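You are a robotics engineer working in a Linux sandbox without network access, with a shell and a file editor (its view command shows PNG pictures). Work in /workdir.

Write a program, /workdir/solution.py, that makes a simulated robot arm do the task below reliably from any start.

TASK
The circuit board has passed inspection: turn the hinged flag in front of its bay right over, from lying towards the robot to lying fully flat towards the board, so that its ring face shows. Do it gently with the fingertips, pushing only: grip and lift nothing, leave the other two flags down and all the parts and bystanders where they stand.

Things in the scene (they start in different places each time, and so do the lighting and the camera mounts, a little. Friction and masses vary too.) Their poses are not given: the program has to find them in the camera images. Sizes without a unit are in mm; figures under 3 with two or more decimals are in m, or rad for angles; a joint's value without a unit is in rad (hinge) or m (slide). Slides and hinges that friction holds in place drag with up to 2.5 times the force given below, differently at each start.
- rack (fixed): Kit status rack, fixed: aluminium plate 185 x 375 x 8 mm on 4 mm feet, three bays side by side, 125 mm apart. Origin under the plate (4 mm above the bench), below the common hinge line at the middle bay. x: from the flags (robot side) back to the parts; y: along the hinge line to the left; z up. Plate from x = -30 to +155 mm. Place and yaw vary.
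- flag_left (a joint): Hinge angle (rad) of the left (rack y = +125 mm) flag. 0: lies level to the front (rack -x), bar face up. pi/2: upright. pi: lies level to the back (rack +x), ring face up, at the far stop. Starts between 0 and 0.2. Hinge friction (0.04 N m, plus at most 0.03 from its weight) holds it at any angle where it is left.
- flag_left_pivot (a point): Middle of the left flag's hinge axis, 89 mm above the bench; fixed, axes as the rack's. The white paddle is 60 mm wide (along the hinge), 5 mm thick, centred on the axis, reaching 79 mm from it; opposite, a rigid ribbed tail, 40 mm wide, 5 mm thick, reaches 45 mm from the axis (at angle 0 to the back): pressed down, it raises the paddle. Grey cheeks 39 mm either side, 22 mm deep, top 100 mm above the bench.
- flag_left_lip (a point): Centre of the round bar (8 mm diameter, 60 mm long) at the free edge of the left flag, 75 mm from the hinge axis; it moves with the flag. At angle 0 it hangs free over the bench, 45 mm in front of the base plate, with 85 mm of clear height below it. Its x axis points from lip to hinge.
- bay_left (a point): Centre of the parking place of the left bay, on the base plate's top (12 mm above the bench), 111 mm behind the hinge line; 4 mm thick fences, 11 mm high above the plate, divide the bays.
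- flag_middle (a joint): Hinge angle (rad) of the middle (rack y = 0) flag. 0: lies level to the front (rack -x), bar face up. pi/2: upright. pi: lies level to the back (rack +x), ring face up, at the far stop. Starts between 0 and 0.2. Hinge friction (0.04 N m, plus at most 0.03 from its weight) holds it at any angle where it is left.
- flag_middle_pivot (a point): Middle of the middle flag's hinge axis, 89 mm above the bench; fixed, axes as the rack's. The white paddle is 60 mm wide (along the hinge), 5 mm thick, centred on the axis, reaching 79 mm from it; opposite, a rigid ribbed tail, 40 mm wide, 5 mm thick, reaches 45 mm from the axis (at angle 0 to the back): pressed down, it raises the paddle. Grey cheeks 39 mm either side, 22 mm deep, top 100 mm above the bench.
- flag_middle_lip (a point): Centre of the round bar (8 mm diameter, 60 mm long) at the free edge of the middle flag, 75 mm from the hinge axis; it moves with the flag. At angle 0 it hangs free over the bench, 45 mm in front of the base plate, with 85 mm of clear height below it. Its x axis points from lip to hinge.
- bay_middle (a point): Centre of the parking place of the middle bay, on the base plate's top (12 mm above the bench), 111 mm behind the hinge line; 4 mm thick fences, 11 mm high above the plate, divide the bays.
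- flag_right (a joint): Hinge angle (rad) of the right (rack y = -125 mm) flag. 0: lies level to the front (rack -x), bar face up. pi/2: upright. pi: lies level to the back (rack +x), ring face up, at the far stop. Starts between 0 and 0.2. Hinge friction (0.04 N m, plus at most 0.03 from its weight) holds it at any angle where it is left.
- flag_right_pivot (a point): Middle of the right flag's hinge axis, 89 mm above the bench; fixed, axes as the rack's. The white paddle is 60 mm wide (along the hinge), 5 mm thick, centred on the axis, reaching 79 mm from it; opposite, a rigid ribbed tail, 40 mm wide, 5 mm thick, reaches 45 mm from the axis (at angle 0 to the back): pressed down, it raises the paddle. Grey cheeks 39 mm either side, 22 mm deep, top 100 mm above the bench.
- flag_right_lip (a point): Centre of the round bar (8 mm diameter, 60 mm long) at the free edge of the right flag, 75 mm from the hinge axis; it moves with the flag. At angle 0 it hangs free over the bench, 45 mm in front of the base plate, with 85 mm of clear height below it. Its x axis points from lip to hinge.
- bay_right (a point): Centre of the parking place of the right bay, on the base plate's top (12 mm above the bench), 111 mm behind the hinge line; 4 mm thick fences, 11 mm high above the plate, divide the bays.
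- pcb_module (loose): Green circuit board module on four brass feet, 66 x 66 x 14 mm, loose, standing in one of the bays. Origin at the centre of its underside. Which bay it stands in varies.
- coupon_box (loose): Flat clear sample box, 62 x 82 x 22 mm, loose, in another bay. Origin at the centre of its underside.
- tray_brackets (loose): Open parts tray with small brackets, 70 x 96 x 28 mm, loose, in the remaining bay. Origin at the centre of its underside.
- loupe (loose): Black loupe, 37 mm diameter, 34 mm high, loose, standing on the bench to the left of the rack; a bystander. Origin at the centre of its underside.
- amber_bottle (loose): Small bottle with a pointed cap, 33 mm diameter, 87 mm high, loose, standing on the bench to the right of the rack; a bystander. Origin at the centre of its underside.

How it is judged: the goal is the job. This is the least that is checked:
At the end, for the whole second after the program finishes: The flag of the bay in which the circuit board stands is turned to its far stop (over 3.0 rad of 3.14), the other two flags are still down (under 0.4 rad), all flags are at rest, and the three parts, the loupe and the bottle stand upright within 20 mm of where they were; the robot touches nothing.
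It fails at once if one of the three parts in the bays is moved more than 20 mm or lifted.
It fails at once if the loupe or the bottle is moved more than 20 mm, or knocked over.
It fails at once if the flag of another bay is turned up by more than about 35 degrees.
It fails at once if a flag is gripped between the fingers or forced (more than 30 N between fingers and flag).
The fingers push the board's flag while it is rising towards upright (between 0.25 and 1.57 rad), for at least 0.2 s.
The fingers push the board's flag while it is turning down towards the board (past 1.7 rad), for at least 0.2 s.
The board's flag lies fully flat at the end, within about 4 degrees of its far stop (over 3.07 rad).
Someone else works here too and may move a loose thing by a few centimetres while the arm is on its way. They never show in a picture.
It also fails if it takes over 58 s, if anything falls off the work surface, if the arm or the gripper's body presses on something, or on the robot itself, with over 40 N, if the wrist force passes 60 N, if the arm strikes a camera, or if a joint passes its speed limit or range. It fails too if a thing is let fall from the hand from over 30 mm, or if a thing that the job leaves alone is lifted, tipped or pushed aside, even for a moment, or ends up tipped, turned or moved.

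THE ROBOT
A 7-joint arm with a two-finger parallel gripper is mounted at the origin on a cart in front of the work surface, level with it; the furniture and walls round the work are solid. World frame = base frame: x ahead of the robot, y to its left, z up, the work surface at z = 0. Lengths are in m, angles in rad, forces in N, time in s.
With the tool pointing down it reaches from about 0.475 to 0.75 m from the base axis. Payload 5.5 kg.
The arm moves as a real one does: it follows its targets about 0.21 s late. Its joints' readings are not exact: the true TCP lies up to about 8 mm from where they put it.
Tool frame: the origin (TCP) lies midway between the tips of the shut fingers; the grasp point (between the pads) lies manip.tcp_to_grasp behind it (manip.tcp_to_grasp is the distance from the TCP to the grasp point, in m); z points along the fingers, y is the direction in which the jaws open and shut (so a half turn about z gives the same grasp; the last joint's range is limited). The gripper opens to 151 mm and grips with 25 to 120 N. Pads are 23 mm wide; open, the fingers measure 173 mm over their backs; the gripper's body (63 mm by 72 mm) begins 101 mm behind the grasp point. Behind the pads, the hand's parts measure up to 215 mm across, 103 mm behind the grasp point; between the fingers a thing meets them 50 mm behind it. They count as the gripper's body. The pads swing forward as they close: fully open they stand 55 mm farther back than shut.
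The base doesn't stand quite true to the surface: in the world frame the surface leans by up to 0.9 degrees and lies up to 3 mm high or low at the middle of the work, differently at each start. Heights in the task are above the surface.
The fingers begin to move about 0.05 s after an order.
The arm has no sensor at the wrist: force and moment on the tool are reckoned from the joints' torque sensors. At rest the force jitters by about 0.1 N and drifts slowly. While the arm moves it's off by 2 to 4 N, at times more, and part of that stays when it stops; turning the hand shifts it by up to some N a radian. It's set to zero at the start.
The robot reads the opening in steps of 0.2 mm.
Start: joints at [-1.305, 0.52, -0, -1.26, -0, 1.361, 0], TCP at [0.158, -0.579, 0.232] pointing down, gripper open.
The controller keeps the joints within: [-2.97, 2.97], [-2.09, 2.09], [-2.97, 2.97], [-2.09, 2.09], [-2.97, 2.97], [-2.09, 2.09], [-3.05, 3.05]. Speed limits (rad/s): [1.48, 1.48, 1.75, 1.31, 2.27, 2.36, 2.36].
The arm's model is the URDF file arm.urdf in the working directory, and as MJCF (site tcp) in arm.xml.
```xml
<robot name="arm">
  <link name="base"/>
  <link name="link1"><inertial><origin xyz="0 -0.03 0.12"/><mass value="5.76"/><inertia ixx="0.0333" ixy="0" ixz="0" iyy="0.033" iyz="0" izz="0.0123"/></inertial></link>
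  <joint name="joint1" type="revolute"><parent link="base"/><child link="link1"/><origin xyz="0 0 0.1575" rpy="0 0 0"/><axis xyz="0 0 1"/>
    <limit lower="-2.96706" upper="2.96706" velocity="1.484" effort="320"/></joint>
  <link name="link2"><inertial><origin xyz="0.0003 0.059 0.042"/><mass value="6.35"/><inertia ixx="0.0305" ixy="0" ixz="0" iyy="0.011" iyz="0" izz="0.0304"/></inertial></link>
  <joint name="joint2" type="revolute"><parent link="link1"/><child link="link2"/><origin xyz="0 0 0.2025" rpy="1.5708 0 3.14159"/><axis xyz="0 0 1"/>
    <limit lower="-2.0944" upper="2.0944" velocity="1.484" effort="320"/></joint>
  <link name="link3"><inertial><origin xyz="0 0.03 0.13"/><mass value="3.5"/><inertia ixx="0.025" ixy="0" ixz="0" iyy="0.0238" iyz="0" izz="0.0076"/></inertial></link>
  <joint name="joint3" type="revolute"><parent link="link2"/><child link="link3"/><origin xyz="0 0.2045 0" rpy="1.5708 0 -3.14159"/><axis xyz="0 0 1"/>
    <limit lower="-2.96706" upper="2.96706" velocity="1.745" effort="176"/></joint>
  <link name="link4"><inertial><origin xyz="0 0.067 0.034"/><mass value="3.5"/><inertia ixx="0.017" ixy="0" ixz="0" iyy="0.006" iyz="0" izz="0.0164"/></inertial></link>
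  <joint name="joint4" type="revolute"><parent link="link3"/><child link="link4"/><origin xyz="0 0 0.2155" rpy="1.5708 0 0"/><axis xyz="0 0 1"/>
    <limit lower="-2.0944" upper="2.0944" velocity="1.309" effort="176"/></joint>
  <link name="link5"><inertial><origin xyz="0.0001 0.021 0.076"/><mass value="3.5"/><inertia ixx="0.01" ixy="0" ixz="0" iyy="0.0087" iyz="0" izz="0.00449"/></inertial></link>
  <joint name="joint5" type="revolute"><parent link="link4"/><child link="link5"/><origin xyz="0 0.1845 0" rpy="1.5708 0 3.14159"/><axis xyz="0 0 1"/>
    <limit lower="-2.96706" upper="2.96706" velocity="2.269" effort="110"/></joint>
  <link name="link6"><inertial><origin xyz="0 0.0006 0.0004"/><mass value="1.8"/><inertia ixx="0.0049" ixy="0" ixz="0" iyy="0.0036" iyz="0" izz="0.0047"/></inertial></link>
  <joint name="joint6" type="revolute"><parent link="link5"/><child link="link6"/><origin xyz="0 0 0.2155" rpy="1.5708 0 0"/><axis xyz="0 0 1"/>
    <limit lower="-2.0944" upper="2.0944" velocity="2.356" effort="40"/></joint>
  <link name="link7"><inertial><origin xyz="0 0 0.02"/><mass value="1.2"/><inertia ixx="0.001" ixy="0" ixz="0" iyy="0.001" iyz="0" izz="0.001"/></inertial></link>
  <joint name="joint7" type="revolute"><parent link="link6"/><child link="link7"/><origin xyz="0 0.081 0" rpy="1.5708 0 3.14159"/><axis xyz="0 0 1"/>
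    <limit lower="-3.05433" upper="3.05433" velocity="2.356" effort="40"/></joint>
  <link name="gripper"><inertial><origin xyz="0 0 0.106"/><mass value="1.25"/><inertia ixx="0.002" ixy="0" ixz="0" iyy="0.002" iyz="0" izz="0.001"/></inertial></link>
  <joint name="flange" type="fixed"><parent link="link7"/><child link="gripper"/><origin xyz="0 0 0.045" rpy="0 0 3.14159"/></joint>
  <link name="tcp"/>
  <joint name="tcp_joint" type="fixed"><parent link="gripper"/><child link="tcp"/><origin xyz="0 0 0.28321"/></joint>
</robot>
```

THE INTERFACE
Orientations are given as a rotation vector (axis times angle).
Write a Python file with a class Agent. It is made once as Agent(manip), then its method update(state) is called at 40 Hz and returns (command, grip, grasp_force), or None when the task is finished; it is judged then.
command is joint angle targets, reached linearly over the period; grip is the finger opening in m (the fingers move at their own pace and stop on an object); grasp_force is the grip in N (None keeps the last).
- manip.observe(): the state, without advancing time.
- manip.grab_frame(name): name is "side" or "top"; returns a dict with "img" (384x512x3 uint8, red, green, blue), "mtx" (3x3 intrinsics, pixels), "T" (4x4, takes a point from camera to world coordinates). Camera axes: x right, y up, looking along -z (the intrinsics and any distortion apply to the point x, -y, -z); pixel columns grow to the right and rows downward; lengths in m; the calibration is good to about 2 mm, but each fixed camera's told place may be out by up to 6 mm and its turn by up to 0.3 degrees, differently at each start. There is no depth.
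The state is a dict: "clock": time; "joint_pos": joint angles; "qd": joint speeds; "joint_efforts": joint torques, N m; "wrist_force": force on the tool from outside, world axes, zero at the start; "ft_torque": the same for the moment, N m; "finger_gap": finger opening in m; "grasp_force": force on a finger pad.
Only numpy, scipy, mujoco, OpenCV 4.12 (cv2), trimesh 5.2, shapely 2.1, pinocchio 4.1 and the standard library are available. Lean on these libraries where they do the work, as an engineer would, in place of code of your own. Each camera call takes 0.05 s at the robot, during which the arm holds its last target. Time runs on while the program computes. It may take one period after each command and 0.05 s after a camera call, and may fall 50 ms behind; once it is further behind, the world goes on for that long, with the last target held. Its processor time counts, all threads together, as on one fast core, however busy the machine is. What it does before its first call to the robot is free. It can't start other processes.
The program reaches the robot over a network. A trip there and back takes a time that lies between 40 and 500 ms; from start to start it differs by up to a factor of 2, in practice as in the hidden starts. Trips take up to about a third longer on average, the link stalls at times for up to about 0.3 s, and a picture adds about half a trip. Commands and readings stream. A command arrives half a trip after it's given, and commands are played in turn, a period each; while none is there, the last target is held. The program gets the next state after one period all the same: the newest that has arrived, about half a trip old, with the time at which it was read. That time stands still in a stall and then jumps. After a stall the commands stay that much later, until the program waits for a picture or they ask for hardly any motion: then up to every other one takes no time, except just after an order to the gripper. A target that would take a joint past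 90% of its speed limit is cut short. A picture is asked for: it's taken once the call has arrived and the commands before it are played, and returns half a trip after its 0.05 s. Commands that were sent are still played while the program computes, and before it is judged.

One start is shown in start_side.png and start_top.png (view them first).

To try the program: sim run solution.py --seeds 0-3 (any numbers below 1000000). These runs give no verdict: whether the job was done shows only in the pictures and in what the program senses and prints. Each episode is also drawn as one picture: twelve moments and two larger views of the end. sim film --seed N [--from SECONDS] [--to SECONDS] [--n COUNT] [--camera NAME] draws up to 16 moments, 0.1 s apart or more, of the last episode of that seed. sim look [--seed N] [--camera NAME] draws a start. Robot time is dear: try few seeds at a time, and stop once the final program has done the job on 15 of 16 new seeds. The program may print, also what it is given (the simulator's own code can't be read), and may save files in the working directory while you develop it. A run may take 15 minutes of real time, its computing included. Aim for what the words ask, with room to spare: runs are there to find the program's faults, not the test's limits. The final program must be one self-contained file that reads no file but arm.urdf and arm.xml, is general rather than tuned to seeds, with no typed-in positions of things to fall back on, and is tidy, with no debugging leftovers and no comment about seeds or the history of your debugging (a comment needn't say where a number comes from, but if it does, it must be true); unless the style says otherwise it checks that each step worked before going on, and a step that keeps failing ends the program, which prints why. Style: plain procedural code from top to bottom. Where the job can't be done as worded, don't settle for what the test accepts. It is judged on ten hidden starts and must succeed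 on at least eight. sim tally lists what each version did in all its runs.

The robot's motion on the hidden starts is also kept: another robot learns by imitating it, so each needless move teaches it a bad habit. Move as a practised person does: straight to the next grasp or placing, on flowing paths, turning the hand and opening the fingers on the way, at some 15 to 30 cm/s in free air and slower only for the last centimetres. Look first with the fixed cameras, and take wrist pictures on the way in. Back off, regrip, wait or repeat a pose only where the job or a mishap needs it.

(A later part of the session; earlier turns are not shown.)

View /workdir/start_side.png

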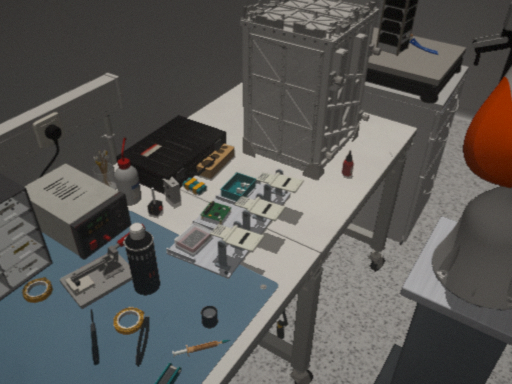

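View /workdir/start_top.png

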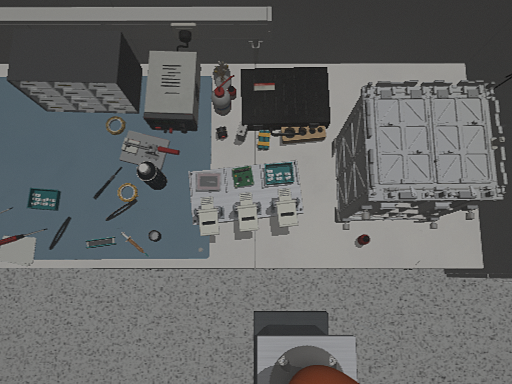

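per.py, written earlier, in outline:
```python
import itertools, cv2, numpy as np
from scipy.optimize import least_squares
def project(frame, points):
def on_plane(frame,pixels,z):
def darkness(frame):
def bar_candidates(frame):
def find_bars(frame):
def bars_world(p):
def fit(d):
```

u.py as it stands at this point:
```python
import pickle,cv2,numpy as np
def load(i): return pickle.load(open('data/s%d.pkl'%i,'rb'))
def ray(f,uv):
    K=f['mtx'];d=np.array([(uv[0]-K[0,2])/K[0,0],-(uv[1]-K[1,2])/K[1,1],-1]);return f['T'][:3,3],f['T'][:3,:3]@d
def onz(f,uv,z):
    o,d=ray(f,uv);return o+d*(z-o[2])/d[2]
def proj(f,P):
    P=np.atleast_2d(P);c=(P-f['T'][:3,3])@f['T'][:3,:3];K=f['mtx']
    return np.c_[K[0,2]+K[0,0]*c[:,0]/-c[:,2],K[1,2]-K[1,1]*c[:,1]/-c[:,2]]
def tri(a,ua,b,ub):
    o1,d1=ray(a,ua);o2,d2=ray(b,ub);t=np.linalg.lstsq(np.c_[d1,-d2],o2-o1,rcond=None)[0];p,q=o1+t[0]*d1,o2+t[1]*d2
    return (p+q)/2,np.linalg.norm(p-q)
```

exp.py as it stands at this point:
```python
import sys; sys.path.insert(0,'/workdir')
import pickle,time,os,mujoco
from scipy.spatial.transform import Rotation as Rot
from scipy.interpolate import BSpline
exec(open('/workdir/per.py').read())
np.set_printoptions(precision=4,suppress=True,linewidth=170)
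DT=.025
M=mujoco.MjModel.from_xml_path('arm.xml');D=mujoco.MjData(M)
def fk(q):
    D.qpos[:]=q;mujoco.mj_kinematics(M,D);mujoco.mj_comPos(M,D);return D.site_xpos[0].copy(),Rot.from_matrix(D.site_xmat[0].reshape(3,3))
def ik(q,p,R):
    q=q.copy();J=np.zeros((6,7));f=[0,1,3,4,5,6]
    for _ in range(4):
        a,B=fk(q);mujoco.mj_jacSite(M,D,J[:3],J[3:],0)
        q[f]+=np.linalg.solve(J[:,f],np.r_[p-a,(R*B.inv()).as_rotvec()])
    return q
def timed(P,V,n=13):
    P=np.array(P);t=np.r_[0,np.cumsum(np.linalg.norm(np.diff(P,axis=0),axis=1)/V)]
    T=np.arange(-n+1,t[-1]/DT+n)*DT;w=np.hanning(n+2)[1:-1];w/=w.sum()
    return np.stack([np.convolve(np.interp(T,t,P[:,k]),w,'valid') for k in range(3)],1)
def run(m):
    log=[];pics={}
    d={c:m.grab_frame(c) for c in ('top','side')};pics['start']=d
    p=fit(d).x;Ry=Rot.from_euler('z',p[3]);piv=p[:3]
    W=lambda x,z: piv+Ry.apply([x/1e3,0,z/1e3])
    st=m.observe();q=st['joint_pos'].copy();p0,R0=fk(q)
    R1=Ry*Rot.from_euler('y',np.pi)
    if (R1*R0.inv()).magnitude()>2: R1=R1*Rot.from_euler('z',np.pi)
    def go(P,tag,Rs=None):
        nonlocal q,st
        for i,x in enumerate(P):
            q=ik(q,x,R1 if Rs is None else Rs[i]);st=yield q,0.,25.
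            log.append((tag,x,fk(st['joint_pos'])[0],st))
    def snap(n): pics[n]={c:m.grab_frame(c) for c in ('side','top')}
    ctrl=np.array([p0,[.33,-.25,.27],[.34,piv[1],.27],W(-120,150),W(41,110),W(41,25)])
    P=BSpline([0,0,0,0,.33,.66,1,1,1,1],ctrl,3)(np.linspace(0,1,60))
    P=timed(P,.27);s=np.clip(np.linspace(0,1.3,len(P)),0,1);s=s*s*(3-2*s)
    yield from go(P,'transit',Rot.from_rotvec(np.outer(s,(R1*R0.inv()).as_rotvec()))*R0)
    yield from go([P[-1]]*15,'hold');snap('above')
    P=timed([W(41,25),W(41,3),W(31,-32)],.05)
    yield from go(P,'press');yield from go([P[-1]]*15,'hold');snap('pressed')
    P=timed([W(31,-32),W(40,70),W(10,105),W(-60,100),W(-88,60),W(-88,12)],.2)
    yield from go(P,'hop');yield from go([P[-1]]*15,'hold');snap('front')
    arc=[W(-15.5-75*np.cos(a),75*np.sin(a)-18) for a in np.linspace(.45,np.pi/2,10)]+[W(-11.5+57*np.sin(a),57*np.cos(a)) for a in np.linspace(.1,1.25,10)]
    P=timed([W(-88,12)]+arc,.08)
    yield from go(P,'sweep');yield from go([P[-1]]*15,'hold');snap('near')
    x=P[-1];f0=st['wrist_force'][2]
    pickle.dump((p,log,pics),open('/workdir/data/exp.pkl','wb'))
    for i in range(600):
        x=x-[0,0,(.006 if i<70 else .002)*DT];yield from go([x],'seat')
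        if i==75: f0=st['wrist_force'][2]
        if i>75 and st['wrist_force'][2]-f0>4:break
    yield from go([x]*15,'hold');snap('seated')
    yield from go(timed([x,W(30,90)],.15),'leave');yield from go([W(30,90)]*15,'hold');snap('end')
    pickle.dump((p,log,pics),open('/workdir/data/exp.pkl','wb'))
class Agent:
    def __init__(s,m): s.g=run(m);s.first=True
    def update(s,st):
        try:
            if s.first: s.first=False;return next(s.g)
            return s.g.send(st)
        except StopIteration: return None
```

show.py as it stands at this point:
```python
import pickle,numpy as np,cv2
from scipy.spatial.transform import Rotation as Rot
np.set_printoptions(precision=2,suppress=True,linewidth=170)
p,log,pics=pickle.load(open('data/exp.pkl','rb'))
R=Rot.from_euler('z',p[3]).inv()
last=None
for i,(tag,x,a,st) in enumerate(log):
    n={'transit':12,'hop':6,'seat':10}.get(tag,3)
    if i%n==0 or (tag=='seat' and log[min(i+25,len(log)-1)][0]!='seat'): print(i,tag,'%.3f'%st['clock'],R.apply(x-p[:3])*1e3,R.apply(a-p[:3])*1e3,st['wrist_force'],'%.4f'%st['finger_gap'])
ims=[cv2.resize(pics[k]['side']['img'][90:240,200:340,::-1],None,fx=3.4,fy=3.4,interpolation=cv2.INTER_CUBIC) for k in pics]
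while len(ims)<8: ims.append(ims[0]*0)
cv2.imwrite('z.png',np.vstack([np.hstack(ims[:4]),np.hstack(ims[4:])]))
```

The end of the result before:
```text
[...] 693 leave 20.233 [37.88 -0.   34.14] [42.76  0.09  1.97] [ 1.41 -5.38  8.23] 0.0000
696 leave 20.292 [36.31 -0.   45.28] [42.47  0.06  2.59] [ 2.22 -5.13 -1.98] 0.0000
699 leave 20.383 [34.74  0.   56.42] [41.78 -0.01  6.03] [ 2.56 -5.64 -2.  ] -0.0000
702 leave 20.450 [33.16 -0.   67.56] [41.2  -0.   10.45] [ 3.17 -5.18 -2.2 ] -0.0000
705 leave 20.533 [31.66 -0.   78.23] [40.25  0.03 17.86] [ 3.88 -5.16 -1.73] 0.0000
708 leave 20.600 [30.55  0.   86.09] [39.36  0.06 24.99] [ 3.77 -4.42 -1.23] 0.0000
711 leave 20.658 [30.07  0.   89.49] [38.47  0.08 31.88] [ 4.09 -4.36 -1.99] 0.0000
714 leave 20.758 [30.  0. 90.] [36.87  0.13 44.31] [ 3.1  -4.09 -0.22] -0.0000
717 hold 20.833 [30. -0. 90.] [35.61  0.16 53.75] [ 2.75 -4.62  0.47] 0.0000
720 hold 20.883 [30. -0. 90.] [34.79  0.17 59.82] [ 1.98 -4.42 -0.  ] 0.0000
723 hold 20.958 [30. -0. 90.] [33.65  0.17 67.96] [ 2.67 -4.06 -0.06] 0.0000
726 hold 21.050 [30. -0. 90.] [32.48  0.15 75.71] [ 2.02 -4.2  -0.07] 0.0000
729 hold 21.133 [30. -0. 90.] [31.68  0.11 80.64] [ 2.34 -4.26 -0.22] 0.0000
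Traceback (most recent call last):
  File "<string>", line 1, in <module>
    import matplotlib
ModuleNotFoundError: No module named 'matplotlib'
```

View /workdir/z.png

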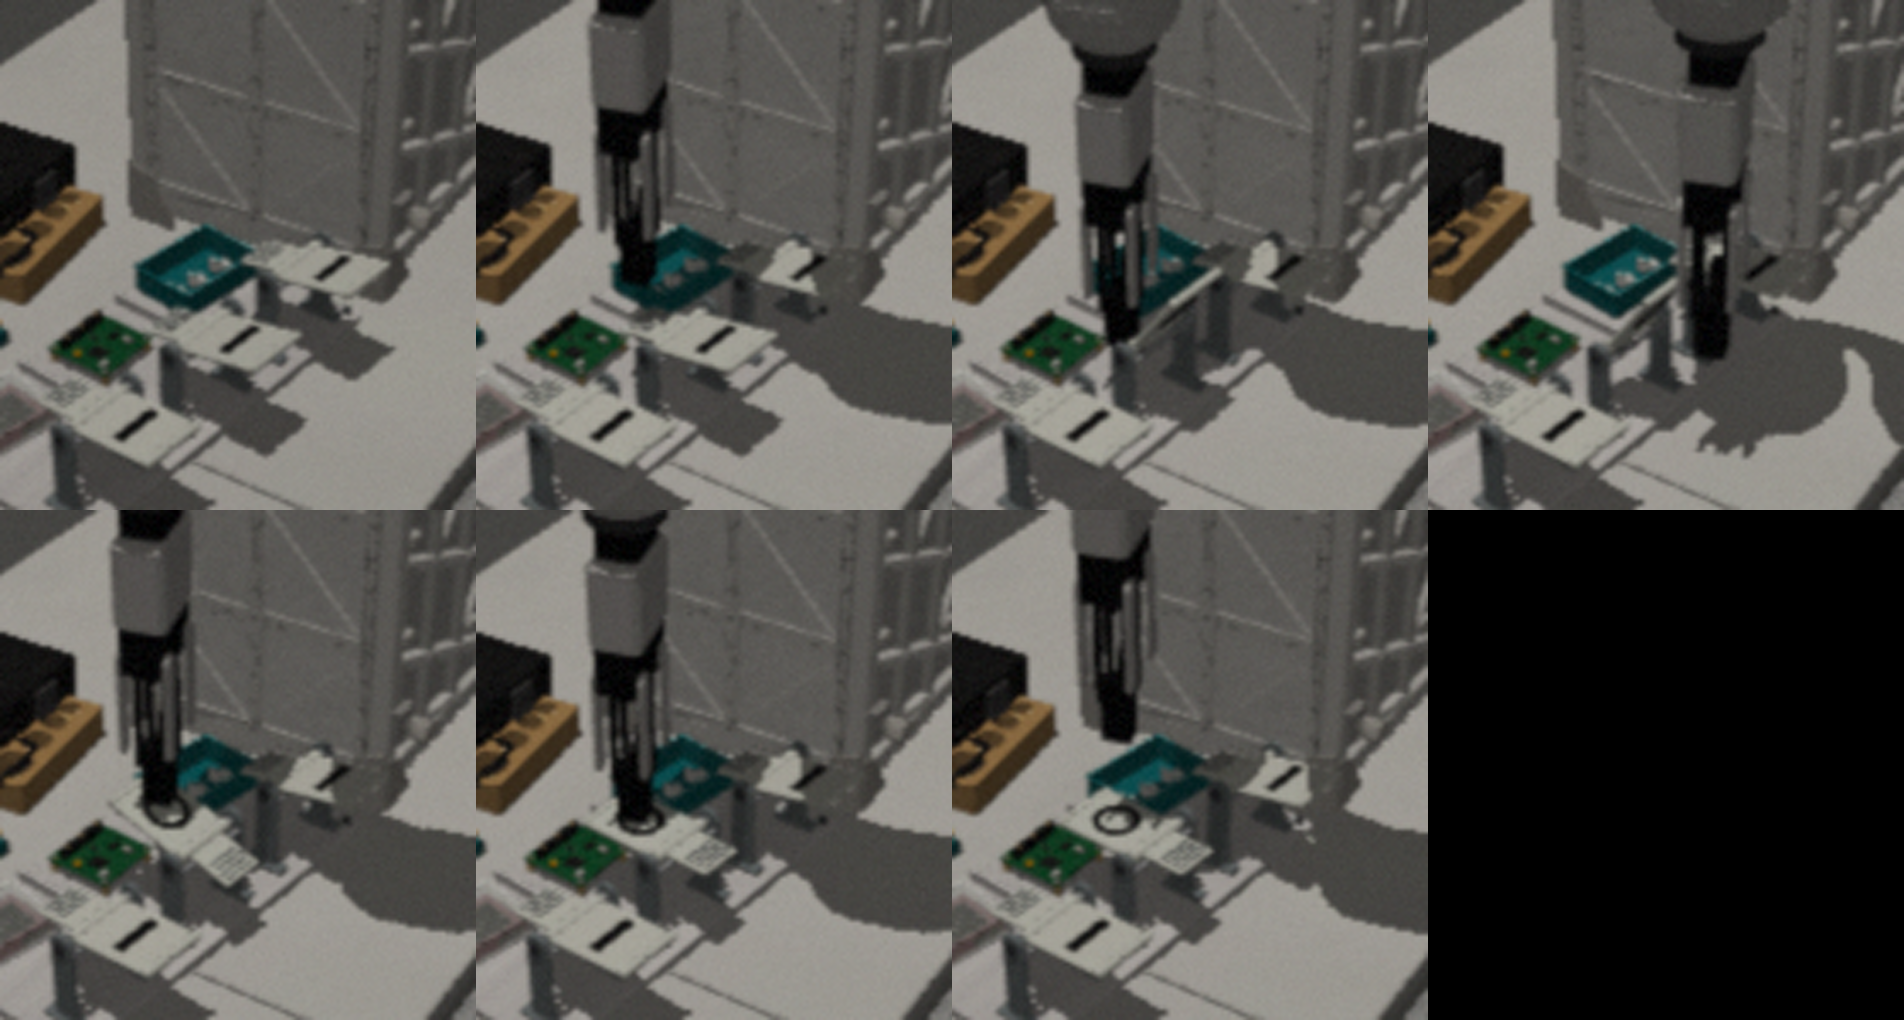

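```bash
cd /workdir; python3 - <<'E'
s=open('exp.py').read()
a=s.index("    ctrl=np.array");b=s.index("class Agent")
s=s[:a]+'''    G=np.array([.36,.42,.27])
    P=BSpline([0,0,0,0,.5,1,1,1,1],np.array([p0,[.33,-.25,.27],[.35,0,.27],[.35,.2,.27],G]),3)(np.linspace(0,1,60))
    c=d['side']['T'][:3,3]-G;Ra=Rot.from_euler('z',np.arctan2(c[1],c[0])-np.pi/2)*Rot.from_euler('x',np.pi)
    P=timed(P,.27);s=np.linspace(0,1,len(P));s=s*s*(3-2*s)
    yield from go(P,'t',Rot.from_rotvec(np.outer(s,(Ra*R0.inv()).as_rotvec()))*R0)
    R1=Ra;yield from go([G]*45,'h');snap('a');out=[(fk(m.observe()['joint_pos']),pics['a']['side'])]
    s=np.linspace(0,1,50);s=s*s*(3-2*s);Rs=Rot.from_euler('z',s*np.pi/2)*Ra
    yield from go([G]*50,'r',Rs);R1=Rs[-1]
    yield from go([G]*45,'h');snap('b');out.append((fk(m.observe()['joint_pos']),pics['b']['side']))
    pickle.dump(out,open('/workdir/data/hand.pkl','wb'))
'''+s[b:]
open('exp2.py','w').write(s)
E
sim run exp2.py --seeds 7; python3 - <<'E'
from per import *
import pickle
o=pickle.load(open('data/hand.pkl','rb'));ims=[]
for ((p,R),f),ax in zip(o,(0,1)):
    z,a=np.meshgrid(np.arange(-200,30,.25)/1e3,np.arange(-80,80,.25)/1e3,indexing='ij')
    L=np.zeros(z.shape+(3,));L[...,2]=z;L[...,ax]=a
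    uv=project(f,L@R.as_matrix().T+p).astype(np.float32)
    im=cv2.remap(f['img'],uv[...,0],uv[...,1],cv2.INTER_CUBIC)[...,::-1];im=(255*(im/255)**.55).astype(np.uint8).copy()
    for k in range(0,921,80):
        for j in range(0,641,40): cv2.circle(im,(j,k),1,(0,0,255),-1)
    ims.append(im)
cv2.imwrite('z.png',np.hstack(ims))
E
```

View /workdir/z.png

```text
seed 7: ran (10.07 s)
  peaks (forces smoothed over 0.04 s; joint_speed as a share of its limit): {'wrist_N': 2.78, 'joint_speed': 0.76}
seed 7 drawn, picture: /workdir/pics/film_17_7.png
1 run
```

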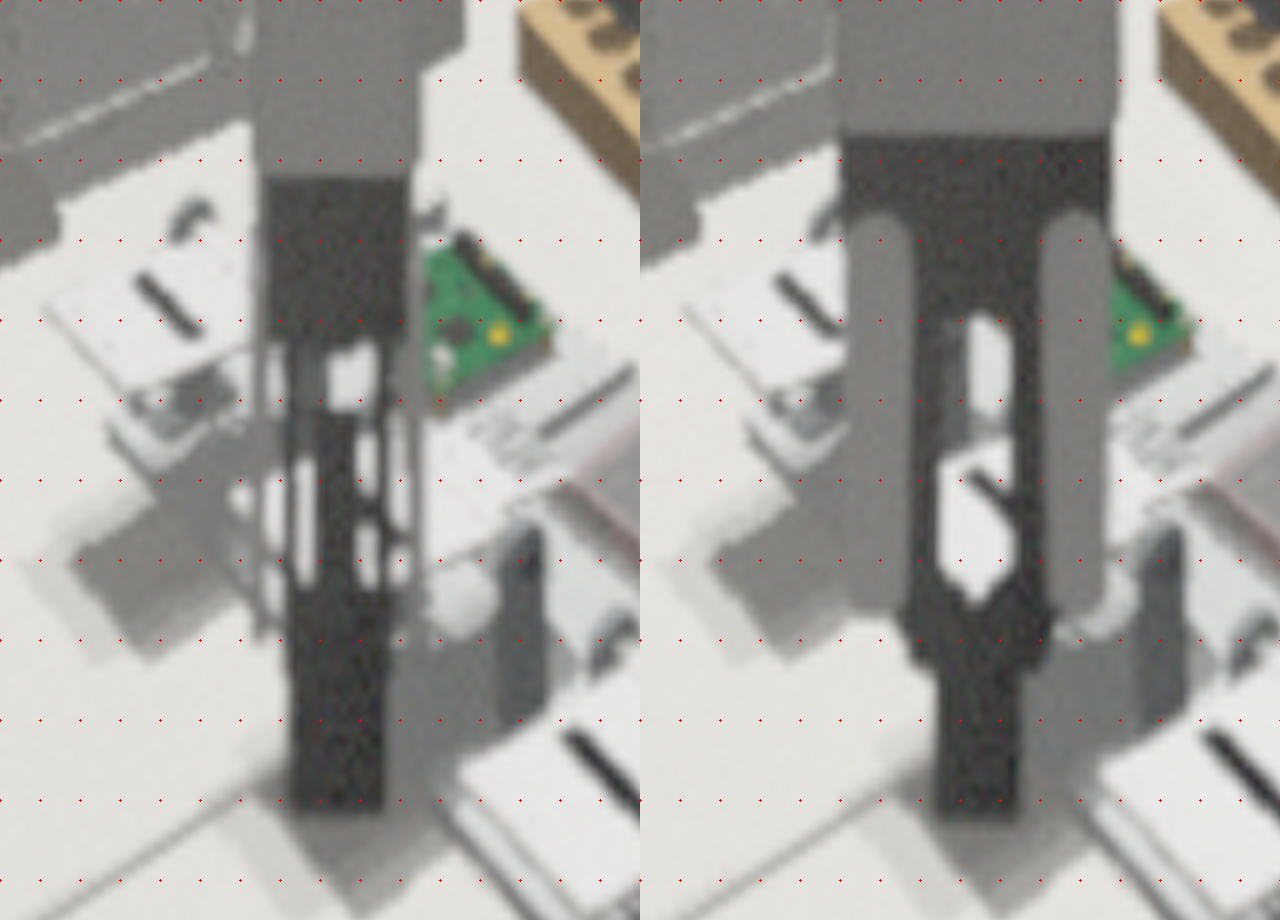

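```bash
cd /workdir; cat > solution.py <<'E'
"""Turn over the flag of the bay that holds the circuit board.

The shut fingertips press the flag's tail to raise the paddle, hop over it, sweep it
over the top and ease it down until its stop is felt. Units are m, rad, s and N.
Points written (x, z) lie in the flag's plane of turning, measured from its hinge:
x towards the board, z up.
"""
import itertools
from collections import deque
from types import SimpleNamespace

import cv2
import mujoco
import numpy as np
from scipy.interpolate import BPoly
from scipy.optimize import least_squares
from scipy.spatial.transform import Rotation, Slerp

DT = 0.025
TRIES = 3

# The rack and its flags.
BAY_NAMES = ("left", "middle", "right")
BAY_Y = np.array([0.125, 0.0, -0.125])
HINGE_HEIGHT = 0.089
BOARD_HEIGHT = 0.022
FACE = 0.0025               # half the thickness of paddle and tail
LIP_RADIUS = 0.075
MARK_RADIUS = 0.040         # from the hinge to the centre of the bar and of the ring
RING_RADIUS = 0.015

# The hand and its paths.
TIP = 0.0115                # half the width of the fingertips
GRIP_FORCE = 25.0
TUCK_RADIUS = 0.34          # the hand swings this close to the base, clear of the bench's clutter
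RIGHT_BAY_LEAN = 0.21       # keeps the wrist off the tall frame to the right of the rack
PRESS = np.array([(0.045, 0.022), (0.031, -0.042)])
RISE = np.array([(0.040, 0.020), (0.036, 0.085), (0.010, 0.112)])
DROP = np.array([(-0.060, 0.106), (-0.094, 0.080), (-0.098, 0.030)])
PUSH_RADIUS = 0.058         # where the fingertips' edge bears on the paddle
TRAVEL_SPEED, HOP_SPEED, SWEEP_SPEED, PRESS_SPEED = 0.28, 0.20, 0.10, 0.055
SMOOTHING = np.hanning(11)[1:-1] / np.hanning(11).sum()

# Feeling for the tail and the stop.
TOUCH_FORCE = 1.1
STOP_FORCE = 4.5
ABORT_FORCE = 25.0
TOUCH_MARGIN = 0.005        # easing down begins this far above the stop if the tail was felt,
BLIND_MARGIN = 0.013        # and this far if it was not
LEAD = 0.0012               # how far the target runs ahead of the hand; bounds the force on the stop
MIN_CREEP = 0.0007


class Failure(Exception):
    """A step could not be done; the message says why."""


# ---------------------------------------------------------------- seeing

def project(frame, points):
    """Pixels at which world points appear."""
    local = (points - frame["T"][:3, 3]) @ frame["T"][:3, :3]
    pixels = (local * (1, -1, -1)) @ frame["mtx"].T
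    return pixels[:, :2] / pixels[:, 2:]


def on_plane(frame, pixels, height):
    """World points at which the rays through pixels meet a level plane."""
    rays = np.c_[pixels, np.ones(len(pixels))] @ np.linalg.inv(frame["mtx"]).T
    rays = (rays * (1, -1, -1)) @ frame["T"][:3, :3].T
    origin = frame["T"][:3, 3]
    return origin + rays * (height - origin[2]) / rays[:, 2:]


def colours_at(frame, points):
    """The picture's colours at world points, as an image one pixel wide."""
    pixels = project(frame, points).astype(np.float32)
    return cv2.remap(frame["img"], pixels[:, None], None, cv2.INTER_LINEAR)


def on_paddle(radius, across, angle, side):
    """Hinge-frame points on the bar face (side 1) or ring face (side -1) of a flag."""
    return np.stack(np.broadcast_arrays(
        side * FACE * np.sin(angle) - radius * np.cos(angle),
        across,
        side * FACE * np.cos(angle) + radius * np.sin(angle)), axis=-1)


def find_bars(frame):
    """Pixels of the three flags' black bars, left to right, or None."""
    grey = cv2.cvtColor(frame["img"], cv2.COLOR_RGB2GRAY)
    surround = cv2.morphologyEx(grey, cv2.MORPH_CLOSE, np.ones((7, 7), np.uint8))
    darkness = 1 - grey / np.maximum(surround, 1)
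    count, labels, stats, _ = cv2.connectedComponentsWithStats(np.uint8(darkness > 0.5))
    bars = []
    for label in range(1, count):
        left, top, width, height, area = stats[label]
        if not 15 <= area <= 120:
            continue
        pixels = np.argwhere(labels[top:top + height, left:left + width] == label)[:, ::-1] + (left, top)
        points = on_plane(frame, pixels, HINGE_HEIGHT)[:, :2]
        variances, axes = np.linalg.eigh(np.cov(points.T))
        breadth, length = np.sqrt(12 * np.abs(variances))
        if 0.030 < length < 0.052 and 0.004 < breadth < 0.015:
            centre = np.average(pixels, axis=0, weights=darkness[pixels[:, 1], pixels[:, 0]])
            bars.append(SimpleNamespace(pixel=centre, point=points.mean(axis=0), axis=axes[:, 1]))

    best, best_error = None, 0.03
    for left, right in itertools.combinations(sorted(bars, key=lambda bar: -bar.point[1]), 2):
        span = left.point - right.point
        length = np.linalg.norm(span)
        span_error = abs(length - np.ptp(BAY_Y))
        if span_error > best_error:
            continue
        for middle in bars:
            error = span_error + np.linalg.norm(middle.point - (left.point + right.point) / 2)
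            row = (left, middle, right)
            if error < best_error and all(abs(bar.axis @ span) > 0.95 * length for bar in row):
                best, best_error = np.array([bar.pixel for bar in row]), error
    return best


def locate_rack(frames):
    """Fit the rack's pose, the flags' angles and each camera's offset to the bars, or None."""
    seen = {name: find_bars(frame) for name, frame in frames.items()}
    seen = {name: pixels for name, pixels in seen.items() if pixels is not None}
    if not seen:
        return None

    def unpack(p):
        return SimpleNamespace(origin=p[:3], turn=Rotation.from_euler("z", p[3]), angles=p[4:7],
                               offsets=dict(zip(frames, p[7:].reshape(-1, 3))))

    def residuals(p):
        rack = unpack(p)
        bars = rack.origin + rack.turn.apply(on_paddle(MARK_RADIUS, BAY_Y, rack.angles, 1))
        misses = [project(frames[name], bars + rack.offsets[name]) - seen[name] for name in seen]
        return np.r_[np.ravel(misses) / 0.25, (p[2] - HINGE_HEIGHT) / 0.002,
                     (rack.angles - 0.1) / 0.06, p[7:] / 0.004]

    name = next(iter(seen))
    middle = on_plane(frames[name], seen[name], HINGE_HEIGHT)[1]
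    guess = np.r_[middle + (MARK_RADIUS, 0, 0), 0, np.full(3, 0.1), np.zeros(3 * len(frames))]
    fit = least_squares(residuals, guess, x_scale=0.01)
    return unpack(fit.x) if fit.cost < 50 else None


def find_board(frames, rack):
    """Index of the one bay that is plainly green, or None."""
    x, y = np.mgrid[0.07:0.15:0.002, -0.055:0.055:0.002].reshape(2, -1)
    green = np.zeros(3)
    for bay, (name, frame) in itertools.product(range(3), frames.items()):
        floor = np.c_[x, y + BAY_Y[bay], np.full_like(x, BOARD_HEIGHT - HINGE_HEIGHT)]
        colours = colours_at(frame, rack.origin + rack.offsets[name] + rack.turn.apply(floor))
        hsv = cv2.cvtColor(colours, cv2.COLOR_RGB2HSV)
        green[bay] += np.mean(cv2.inRange(hsv, (50, 70, 20), (78, 255, 255)) > 0) / len(frames)
    second, first = np.sort(green)[1:]
    return int(np.argmax(green)) if first > max(0.08, 2 * second) else None


def find_flag(manip):
    """Look with both cameras and describe the flag of the board's bay."""
    for _ in range(TRIES):
        frames = {name: manip.grab_frame(name) for name in ("top", "side")}
        rack = locate_rack(frames)
        bay = None if rack is None else find_board(frames, rack)
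        if bay is not None:
            return SimpleNamespace(name=BAY_NAMES[bay], turn=rack.turn, rack_origin=rack.origin,
                                   hinge=rack.origin + rack.turn.apply((0, BAY_Y[bay], 0)),
                                   start_angle=np.clip(rack.angles[bay], 0, 0.2),
                                   side_offset=rack.offsets["side"])
    raise Failure("the cameras do not show " + ("the rack" if rack is None else "which bay holds the board"))


def mark_angle(frame, flag, mark, blank, side, angles):
    """The flag angle at which the side picture is dark at `mark` and light at `blank`, or None."""
    def brightness(spots, angle):
        points = flag.turn.apply(on_paddle(MARK_RADIUS + spots[0], spots[1], angle, side))
        return colours_at(frame, flag.hinge + flag.side_offset + points).mean(axis=2)

    contrast = [1 - np.percentile(brightness(mark, angle), 75) / max(np.median(brightness(blank, angle)), 1)
                for angle in angles]
    return angles[np.argmax(contrast)] if max(contrast) > 0.35 else None


def bar_shows(frame, flag):
    """Whether the flag still lies low, bar face up."""
    across = np.linspace(-0.015, 0.015, 9)
    bar = np.array([np.zeros(9), across])
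    blank = np.array([np.repeat((-0.012, 0.012), 9), np.tile(across, 2)])
    return mark_angle(frame, flag, bar, blank, 1, np.arange(0, 0.55, 0.02)) is not None


def ring_shows(frame, flag):
    """Whether the flag lies towards the board, ring face up."""
    around = np.linspace(0, 2 * np.pi, 24, endpoint=False)
    circle = np.array([np.cos(around), np.sin(around)])
    blank = np.c_[0.3 * RING_RADIUS * circle, 1.6 * RING_RADIUS * circle]
    angle = mark_angle(frame, flag, RING_RADIUS * circle, blank, -1, np.arange(2.6, 3.3, 0.01))
    return angle is not None and angle > 3.0


# ---------------------------------------------------------------- moving

def tool_pose(arm, joints):
    arm.data.qpos[:] = joints
    mujoco.mj_kinematics(arm.model, arm.data)
    site = arm.data.site("tcp")
    return site.xpos.copy(), Rotation.from_matrix(site.xmat.reshape(3, 3))


def solve_joints(arm, point):
    """Joint angles near the last target that put the TCP at `point`; joint 3 stays as it is."""
    joints, free = arm.joints.copy(), [0, 1, 3, 4, 5, 6]
    jacobian = np.zeros((6, 7))
    for _ in range(3):
        position, turn = tool_pose(arm, joints)
        mujoco.mj_comPos(arm.model, arm.data)
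        mujoco.mj_jacSite(arm.model, arm.data, jacobian[:3], jacobian[3:], arm.model.site("tcp").id)
        error = np.r_[point - position, (arm.turn * turn.inv()).as_rotvec()]
        joints[free] += np.linalg.solve(jacobian[:, free], error)
    if np.linalg.norm(error) > 1e-3 or np.any(np.abs(joints) > arm.model.jnt_range[:, 1] - 0.01):
        raise Failure(f"the arm cannot reach {point.round(3)}")
    return joints


def step(arm, point):
    """Head for `point` for one period, smoothed over the last few, and record the new reading."""
    arm.recent.append(point)
    arm.joints = solve_joints(arm, SMOOTHING @ np.array(arm.recent))
    state = yield arm.joints, 0.0, GRIP_FORCE
    if state["clock"] > arm.state["clock"]:
        arm.readings.append((tool_pose(arm, state["joint_pos"])[0][2], state["wrist_force"][2]))
    arm.state = state
    if np.linalg.norm(state["wrist_force"]) > ABORT_FORCE:
        raise Failure("the hand met something solid")


def step_unsmoothed(arm, point):
    arm.recent.extend([point] * len(SMOOTHING))
    yield from step(arm, point)


def sample(start, points, speed):
    """One point a period along a polyline; `speed` is one number or one for each leg."""
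    points = np.vstack([start, points])
    times = np.r_[0, np.cumsum(np.linalg.norm(np.diff(points, axis=0), axis=1) / speed)]
    ticks = np.linspace(0, times[-1], int(np.ceil(times[-1] / DT)) + 1)[1:]
    return np.column_stack([np.interp(ticks, times, axis) for axis in points.T])


def move(arm, points, speed):
    """Run through `points`; the next move blends into this one."""
    for point in sample(arm.recent[-1], points, speed):
        yield from step(arm, point)


def settle(arm, periods=len(SMOOTHING)):
    for _ in range(periods):
        yield from step(arm, arm.recent[-1])


def at(flag, points):
    """World points for (x, z) points in the flag's plane."""
    x, z = np.atleast_2d(points).T
    return flag.hinge + flag.turn.apply(np.c_[x, np.zeros_like(x), z])


# ---------------------------------------------------------------- the steps of the job

def approach(arm, flag):
    """Swing round to the rack and come down over the tail, turning and shutting the hand on the way."""
    start = arm.recent[-1]
    tuck = np.r_[TUCK_RADIUS * flag.rack_origin[:2] / np.linalg.norm(flag.rack_origin[:2]), start[2] + 0.04]
    above, end = at(flag, [PRESS[0] + (0.015, 0.11), PRESS[0]])
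    controls = np.array([start, (start + 3 * tuck) / 4, tuck, above, end])
    curve = BPoly(controls[:, None], [0, 1])(np.linspace(0, 1, 120))
    along = np.cumsum(np.linalg.norm(np.diff(curve, axis=0), axis=1))
    speeds = np.minimum.reduce([np.full_like(along, TRAVEL_SPEED), np.sqrt(1.2 * along),
                                PRESS_SPEED + 2.5 * (along[-1] - along)])
    path = sample(start, curve[1:], speeds)

    lean = RIGHT_BAY_LEAN if flag.name == "right" else 0.0
    pushing = flag.turn * Rotation.from_euler("x", np.pi - lean)
    turns = Slerp([0, 1], Rotation.concatenate([arm.turn, pushing]))
    progress = np.minimum(np.linspace(0, 1.4, len(path)), 1)
    for point, turn in zip(path, turns((1 - np.cos(np.pi * progress)) / 2)):
        arm.turn = turn
        yield from step(arm, point)
    if arm.state["finger_gap"] > 0.003:
        raise Failure("the fingers did not shut")


def press_tail(arm, flag):
    """Raise the paddle by its tail and rise clear; return the height at which the tail was felt, or None."""
    first = len(arm.readings)
    yield from move(arm, at(flag, PRESS), PRESS_SPEED)
    yield from move(arm, at(flag, RISE), HOP_SPEED)
    heights, forces = np.transpose(arm.readings)
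    heights = heights - flag.hinge[2]
    for i in range(first, first + np.argmin(heights[first:]) - 2):
        if -0.016 < heights[i - 1] < 0.016 and min(forces[i:i + 3]) > np.median(forces[i - 5:i]) + TOUCH_FORCE:
            return heights[i - 1]
    return None


def sweep(arm, flag, end_height):
    """Come down in front of the raised paddle and push it over the top, to just short of its stop."""
    rising = np.linspace(0.55, np.pi / 2, 10)
    falling = np.linspace(0.15, np.pi / 2, 16)
    # The fingers' flat side carries the lip up; past upright their edge bears on the paddle.
    up = np.c_[-TIP - 0.004 - LIP_RADIUS * np.cos(rising), PUSH_RADIUS + LIP_RADIUS * (np.sin(rising) - 1)]
    down = np.c_[PUSH_RADIUS * np.sin(falling) - TIP, end_height + (PUSH_RADIUS - end_height) * np.cos(falling)]
    yield from move(arm, at(flag, DROP), HOP_SPEED)
    yield from move(arm, at(flag, np.r_[up, down]), SWEEP_SPEED)
    yield from settle(arm)


def seat(arm, flag):
    """Ease the paddle down until its stop pushes back, then let off; return whether it did."""
    target = arm.recent[-1].copy()
    free_force = np.median([force for _, force in arm.readings[-16:]])
    seen = len(arm.readings)
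    while target[2] > flag.hinge[2] - BLIND_MARGIN:
        height, force = arm.readings[-1]
        if force > free_force + STOP_FORCE:
            yield from step_unsmoothed(arm, np.r_[target[:2], height + 0.003])
            return True
        if len(arm.readings) > seen:
            seen = len(arm.readings)
            target = np.r_[target[:2], min(height - LEAD, target[2] - MIN_CREEP * DT)]
        yield from step_unsmoothed(arm, target)
    return False


def turn_flag(manip, arm):
    """The whole job, as a generator that gives commands and is sent states."""
    flag = find_flag(manip)
    print(f"The board is in the {flag.name} bay.")

    arm.state = manip.observe()
    arm.joints = np.array(arm.state["joint_pos"])
    start, arm.turn = tool_pose(arm, arm.joints)
    arm.recent = deque([start] * len(SMOOTHING), maxlen=len(SMOOTHING))
    arm.readings = []
    yield from approach(arm, flag)

    lying_low = True
    for attempt in range(TRIES):
        end_height = FACE + BLIND_MARGIN
        if lying_low:
            touch = yield from press_tail(arm, flag)
            if touch is not None and attempt == 0:
                # The tail's top, were the flag level, is as high as the paddle's will be at the stop.
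                end_height = touch + (PRESS[:, 0].mean() - TIP) * flag.start_angle + TOUCH_MARGIN
            else:
                yield from settle(arm)
                if bar_shows(manip.grab_frame("side"), flag):
                    problem = "pressing the tail did not raise the flag"
                    print(f"Try {attempt + 1}: {problem}.")
                    yield from move(arm, at(flag, [RISE[1], PRESS[0] + (0, 0.02)]), HOP_SPEED)
                    continue

        yield from sweep(arm, flag, end_height)
        stop_felt = yield from seat(arm, flag)
        yield from move(arm, at(flag, RISE[1]), HOP_SPEED)
        yield from settle(arm, 20)

        frame = manip.grab_frame("side")
        if stop_felt and ring_shows(frame, flag):
            print("The flag is at its stop and its ring shows.")
            return
        problem = "the ring does not show flat" if stop_felt else "the flag's stop was not felt"
        print(f"Try {attempt + 1}: {problem}.")
        lying_low = bar_shows(frame, flag)
        yield from move(arm, at(flag, PRESS[0] + (0, 0.02) if lying_low else RISE[-1]), HOP_SPEED)
    raise Failure(problem)


class Agent:
    def __init__(self, manip):
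        model = mujoco.MjModel.from_xml_path("arm.xml")
        self.job = turn_flag(manip, SimpleNamespace(model=model, data=mujoco.MjData(model)))
        self.started = False

    def update(self, state):
        try:
            command = self.job.send(state if self.started else None)
        except StopIteration:
            return None
        except Failure as failure:
            print(f"Stopped: {failure}.")
            return None
        self.started = True
        return command
E
cat > off.py <<'E'
# offline stand-in: lagged arm, kinematic flag, stored pictures
import numpy as np,pickle,mujoco,sys,io,contextlib
import solution as S
from u import load
np.set_printoptions(precision=1,suppress=True,linewidth=190)
def path(seed,bay=None):
    D=load(seed);q=np.array([-1.305,.52,0,-1.26,0,1.361,0]);q1=q.copy()
    class M:
        def grab_frame(s,n): return D[n]
        def observe(s): return dict(clock=0,joint_pos=q.copy(),wrist_force=np.zeros(3),finger_gap=0)
    if bay is not None: S.find_board=lambda *a:bay
    flag=S.find_flag(M());ag=S.Agent(M());m=mujoco.MjModel.from_xml_path('arm.xml');A=S.SimpleNamespace(model=m,data=mujoco.MjData(m))
    st=M().observe();Q=[];L=[];ph=0
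    for i in range(700):
        with contextlib.redirect_stdout(io.StringIO()): c=ag.update(st)
        if c is None:break
        q1+=(c[0]-q1)*(1-np.exp(-.025/.19));q+=(q1-q)*(1-np.exp(-.025/.045));Q.append(q.copy())
        l=flag.turn.inv().apply(S.tool_pose(A,q)[0]-flag.hinge);L.append(l)
        if l[2]<-.02: ph=1
        if ph==1 and l[2]>.05: ph=2
        f=3*(l[2]<0) if ph<2 else 10*(l[2]<.0025 and l[0]>0)
        st=dict(clock=(i+1)*.025,joint_pos=q.copy(),wrist_force=np.array([0,0,f]),finger_gap=0)
        if ph==2 and f: break
    return flag,np.array(Q),np.array(L),A
def clear(Q,A):
    lo=np.array([.485,-.5,0]);hi=np.array([.81,-.10,.46]);best=9
    for q in Q:
        p,R=S.tool_pose(A,q);z=R.as_matrix()[:,2];X=A.data.xpos
        sp=[(p-z*a,r) for a,r in((0,.016),(.06,.04),(.14,.045),(.22,.05),(.3,.055),(.35,.07),(.409,.10))]+[(X[4]+(X[6]-X[4])*a,.1) for a in(0,.25,.5,.75)]
        best=min(best,min(np.linalg.norm(c-np.clip(c,lo,hi))-r for c,r in sp))
    return best
if __name__=='__main__':
    for s in range(12):
        f=path(s)[0];print(s,f.name,end='; ')
    print()
    for s in (3,10,9,1,0):
      for b in range(3):
        f,Q,L,A=path(s,b);print(s,b,'T %.1f clear %.0f q4 %.2f'%(len(Q)*.025,clear(Q,A)*1e3,Q[:,3].min()),'v',(abs(np.diff(Q,axis=0)).max(0)/.025/[1.48,1.48,1.75,1.31,2.27,2.36,2.36]*100))
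    f,Q,L,A=path(0,1);L=L*1e3
    for i in range(100,len(L)-1,4): print(i,L[i],'%.0f'%(np.linalg.norm(L[i+1]-L[i])*40))
    from shapely.geometry import box,Point,LineString,Polygon
    from shapely import affinity as af
    body=box(-75,-2.5,45,2.5)|Point(-75,0).buffer(4)|Point(0,0).buffer(6)
    fl=lambda t:af.rotate(body,-t,origin=(0,0),use_radians=True)
    k=np.argmin(L[:,2]);top=k+np.argmax(L[k:,2]);fr=top+np.argmin(L[top:,2]+1e3*(L[top:,0]>-50))
    print('ex ez: angle after press / hop clearance')
    for ex in(-14,-10,-5,0,5,10,14):
      row=[]
      for ez in(-10,-5,0,5,10):
        fg=lambda l:box(l[0]+ex-11.5,l[2]+ez,l[0]+ex+11.5,l[2]+ez+60)|box(l[0]+ex-21,l[2]+ez+58,l[0]+ex+21,l[2]+ez+200)
        t=.1
        for l in L[100:k+12]:
            while fl(t).intersects(fg(l)) and t<1.7:t+=.01
        row.append('%3.0f/%4.1f'%(np.degrees(t),min(fl(t).distance(fg(l)) for l in L[top-12:fr-4])))
      print(ex,*row)
E
python3 off.py
python3 - <<'E'
import pickle,numpy as np,solution as S
p,log,pics=pickle.load(open('data/exp.pkl','rb'))
class M:
    def grab_frame(s,n): return pics['start'][n]
f=S.find_flag(M())
for k in pics: print(k,S.bar_shows(pics[k]['side'],f),S.ring_shows(pics[k]['side'],f))
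import cv2
r,a=np.mgrid[0:.08:.0002,-.04:.04:.0002].reshape(2,-1)
fr=pics['end']['side'];uv=S.project(fr,f.hinge+f.side_offset+f.turn.apply(S.on_paddle(r,a,np.pi,-1))).astype(np.float32).reshape(400,400,2)
im=cv2.remap(fr['img'],uv,None,cv2.INTER_CUBIC);cv2.circle(im,(200,200),75,(0,0,255));cv2.imwrite('z.png',im)
E
```

View /workdir/z.png

```text
0 middle; 1 left; 2 middle; 3 right; 4 left; 5 middle; 6 middle; 7 right; 8 middle; 9 left; 10 middle; 11 right; 
3 0 T 10.7 clear 94 q4 -1.98 v [55.6 40.7  0.  46.4  0.  17.4 13.3]
3 1 T 10.2 clear 73 q4 -1.97 v [54.6 41.7  0.  46.4  0.  17.8 12.7]
3 2 T 10.3 clear 51 q4 -2.01 v [64.  43.4  0.  49.9  6.4 17.3 12.4]
10 0 T 10.6 clear 83 q4 -1.97 v [54.6 42.8  0.  54.4  0.  17.3 10.8]
10 1 T 10.7 clear 63 q4 -1.96 v [54.  42.8  0.  48.5  0.  17.6 10.5]
10 2 T 10.1 clear 47 q4 -1.99 v [63.  43.7  0.  49.3  6.3 17.  13.3]
9 0 T 10.9 clear 90 q4 -1.98 v [55.4 42.3  0.  52.2  0.  17.5 11.2]
9 1 T 10.4 clear 70 q4 -1.97 v [54.3 42.8  0.  49.1  0.  17.7  9.9]
9 2 T 10.0 clear 54 q4 -2.00 v [63.8 44.1  0.  50.3  6.2 17.2 10.7]
1 0 T 11.2 clear 122 q4 -2.02 v [59.2 42.9  0.  54.3  0.  17.4 11.3]
1 1 T 10.6 clear 109 q4 -2.01 v [58.2 43.1  0.  49.3  0.  17.6 11. ]
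1 2 T 10.3 clear 106 q4 -2.05 v [67.8 44.   0.  50.9  6.1 17.  13.5]
0 0 T 10.4 clear 86 q4 -1.97 v [55.1 42.5  0.  52.8  0.  17.2 11.4]
0 1 T 10.6 clear 69 q4 -1.96 v [54.3 42.5  0.  46.4  0.  17.6 11.6]
0 2 T 10.2 clear 52 q4 -1.99 v [63.6 43.6  0.  49.5  6.3 17.  14.3]
100 [-176.2 -173.1  159.6] 274
104 [-160.  -151.1  157. ] 274
108 [-142.6 -130.2  153.6] 275
112 [-123.9 -110.4  149.2] 276
116 [-104.2  -92.   143.8] 276
120 [-83.5 -74.9 137.2] 277
124 [-62.1 -59.3 129.1] 277
128 [-40.5 -45.3 119.3] 274
132 [-19.5 -33.2 107.6] 257
136 [ -0.9 -23.2  94.8] 228
140 [ 14.2 -15.6  81.5] 193
144 [ 25.5 -10.1  68.7] 159
148 [33.3 -6.3 56.8] 129
152 [38.3 -3.8 46.3] 103
156 [41.2 -2.2 37.5] 83
160 [42.5 -1.3 29.9] 70
164 [42.8 -0.8 23.2] 63
168 [42.5 -0.4 17.1] 59
172 [41.9 -0.2 11.3] 57
176 [41.  -0.1  5.6] 56
180 [40.  -0.1  0.1] 56
184 [39.  -0.  -5.3] 55
188 [ 37.9   0.  -10.7] 55
192 [ 36.7   0.  -16.1] 55
196 [ 35.6   0.  -21.4] 55
200 [ 34.4   0.  -26.7] 53
204 [ 33.4   0.  -31.1] 18
208 [ 33.2   0.  -30.1] 54
212 [ 34.2   0.  -22.5] 110
216 [ 36.    0.1 -10.2] 144
220 [37.6  0.2  4.9] 164
224 [38.3  0.2 21.8] 176
228 [38.2  0.3 39.7] 182
232 [36.3  0.3 57.7] 179
236 [30.7  0.3 74.6] 175
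240 [21.3  0.3 88.6] 162
244 [ 8.1  0.4 97.6] 162
248 [ -7.7   0.5 102.5] 171
252 [-24.9   0.7 104.3] 175
256 [-42.3   0.8 102.3] 176
260 [-58.7   0.8  96.2] 173
264 [-72.3   0.8  86.1] 166
268 [-81.5   0.7  72.4] 167
272 [-86.9   0.6  57.4] 139
276 [-87.9   0.4  45.1] 100
280 [-85.3   0.3  37. ] 63
284 [-80.9   0.2  33.9] 50
288 [-75.6   0.2  34.8] 65
292 [-69.3   0.2  38. ] 79
296 [-62.2   0.2  42.1] 87
300 [-54.3   0.2  46.3] 92
304 [-45.7   0.2  50. ] 95
308 [-36.7   0.2  53. ] 96
312 [-27.2   0.2  54.9] 97
316 [-17.6   0.3  55.9] 97
320 [-7.9  0.3 55.8] 97
324 [ 1.6  0.3 54.4] 96
328 [10.8  0.2 51.6] 96
332 [19.4  0.2 47.4] 95
336 [27.1  0.2 41.8] 95
340 [33.6  0.2 35. ] 94
344 [38.5  0.1 27.2] 86
348 [41.8  0.1 20.3] 60
352 [43.7  0.1 15.6] 37
356 [44.9  0.  12.8] 22
360 [45.5  0.  11.1] 13
364 [45.9  0.  10.1] 8
368 [46.2  0.   9.4] 6
372 [46.3  0.   8.9] 5
376 [46.4  0.   8.4] 5
380 [46.4  0.   7.9] 5
384 [46.5  0.   7.4] 5
388 [46.5  0.   6.9] 5
392 [46.5  0.   6.4] 5
396 [46.5  0.   5.9] 5
400 [46.5  0.   5.3] 5
404 [46.5  0.   4.8] 5
408 [46.5  0.   4.3] 5
412 [46.5  0.   3.8] 5
416 [46.5  0.   3.3] 5
420 [46.5  0.   2.8] 5
ex ez: angle after press / hop clearance
-14  97/ 0.2  97/ 5.2  97/10.2  79/18.3  77/24.7
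-10  78/ 9.8  76/15.6  74/21.4  72/28.4  68/36.7
-5  72/16.7  69/23.1  66/29.9  62/34.9  58/34.9
0  65/19.0  63/23.7  60/27.3  55/26.8  50/21.4
5  57/16.0  57/19.3  53/19.5  49/15.3  44/10.4
10  49/ 8.1  49/10.2  48/ 9.7  44/ 5.4  38/ 1.0
14  41/ 0.0  41/ 0.0  41/ 0.0  40/ 0.0  35/ 0.0
start True False
above True False
pressed False False
front False False
near False False
seated False False
end False True
```

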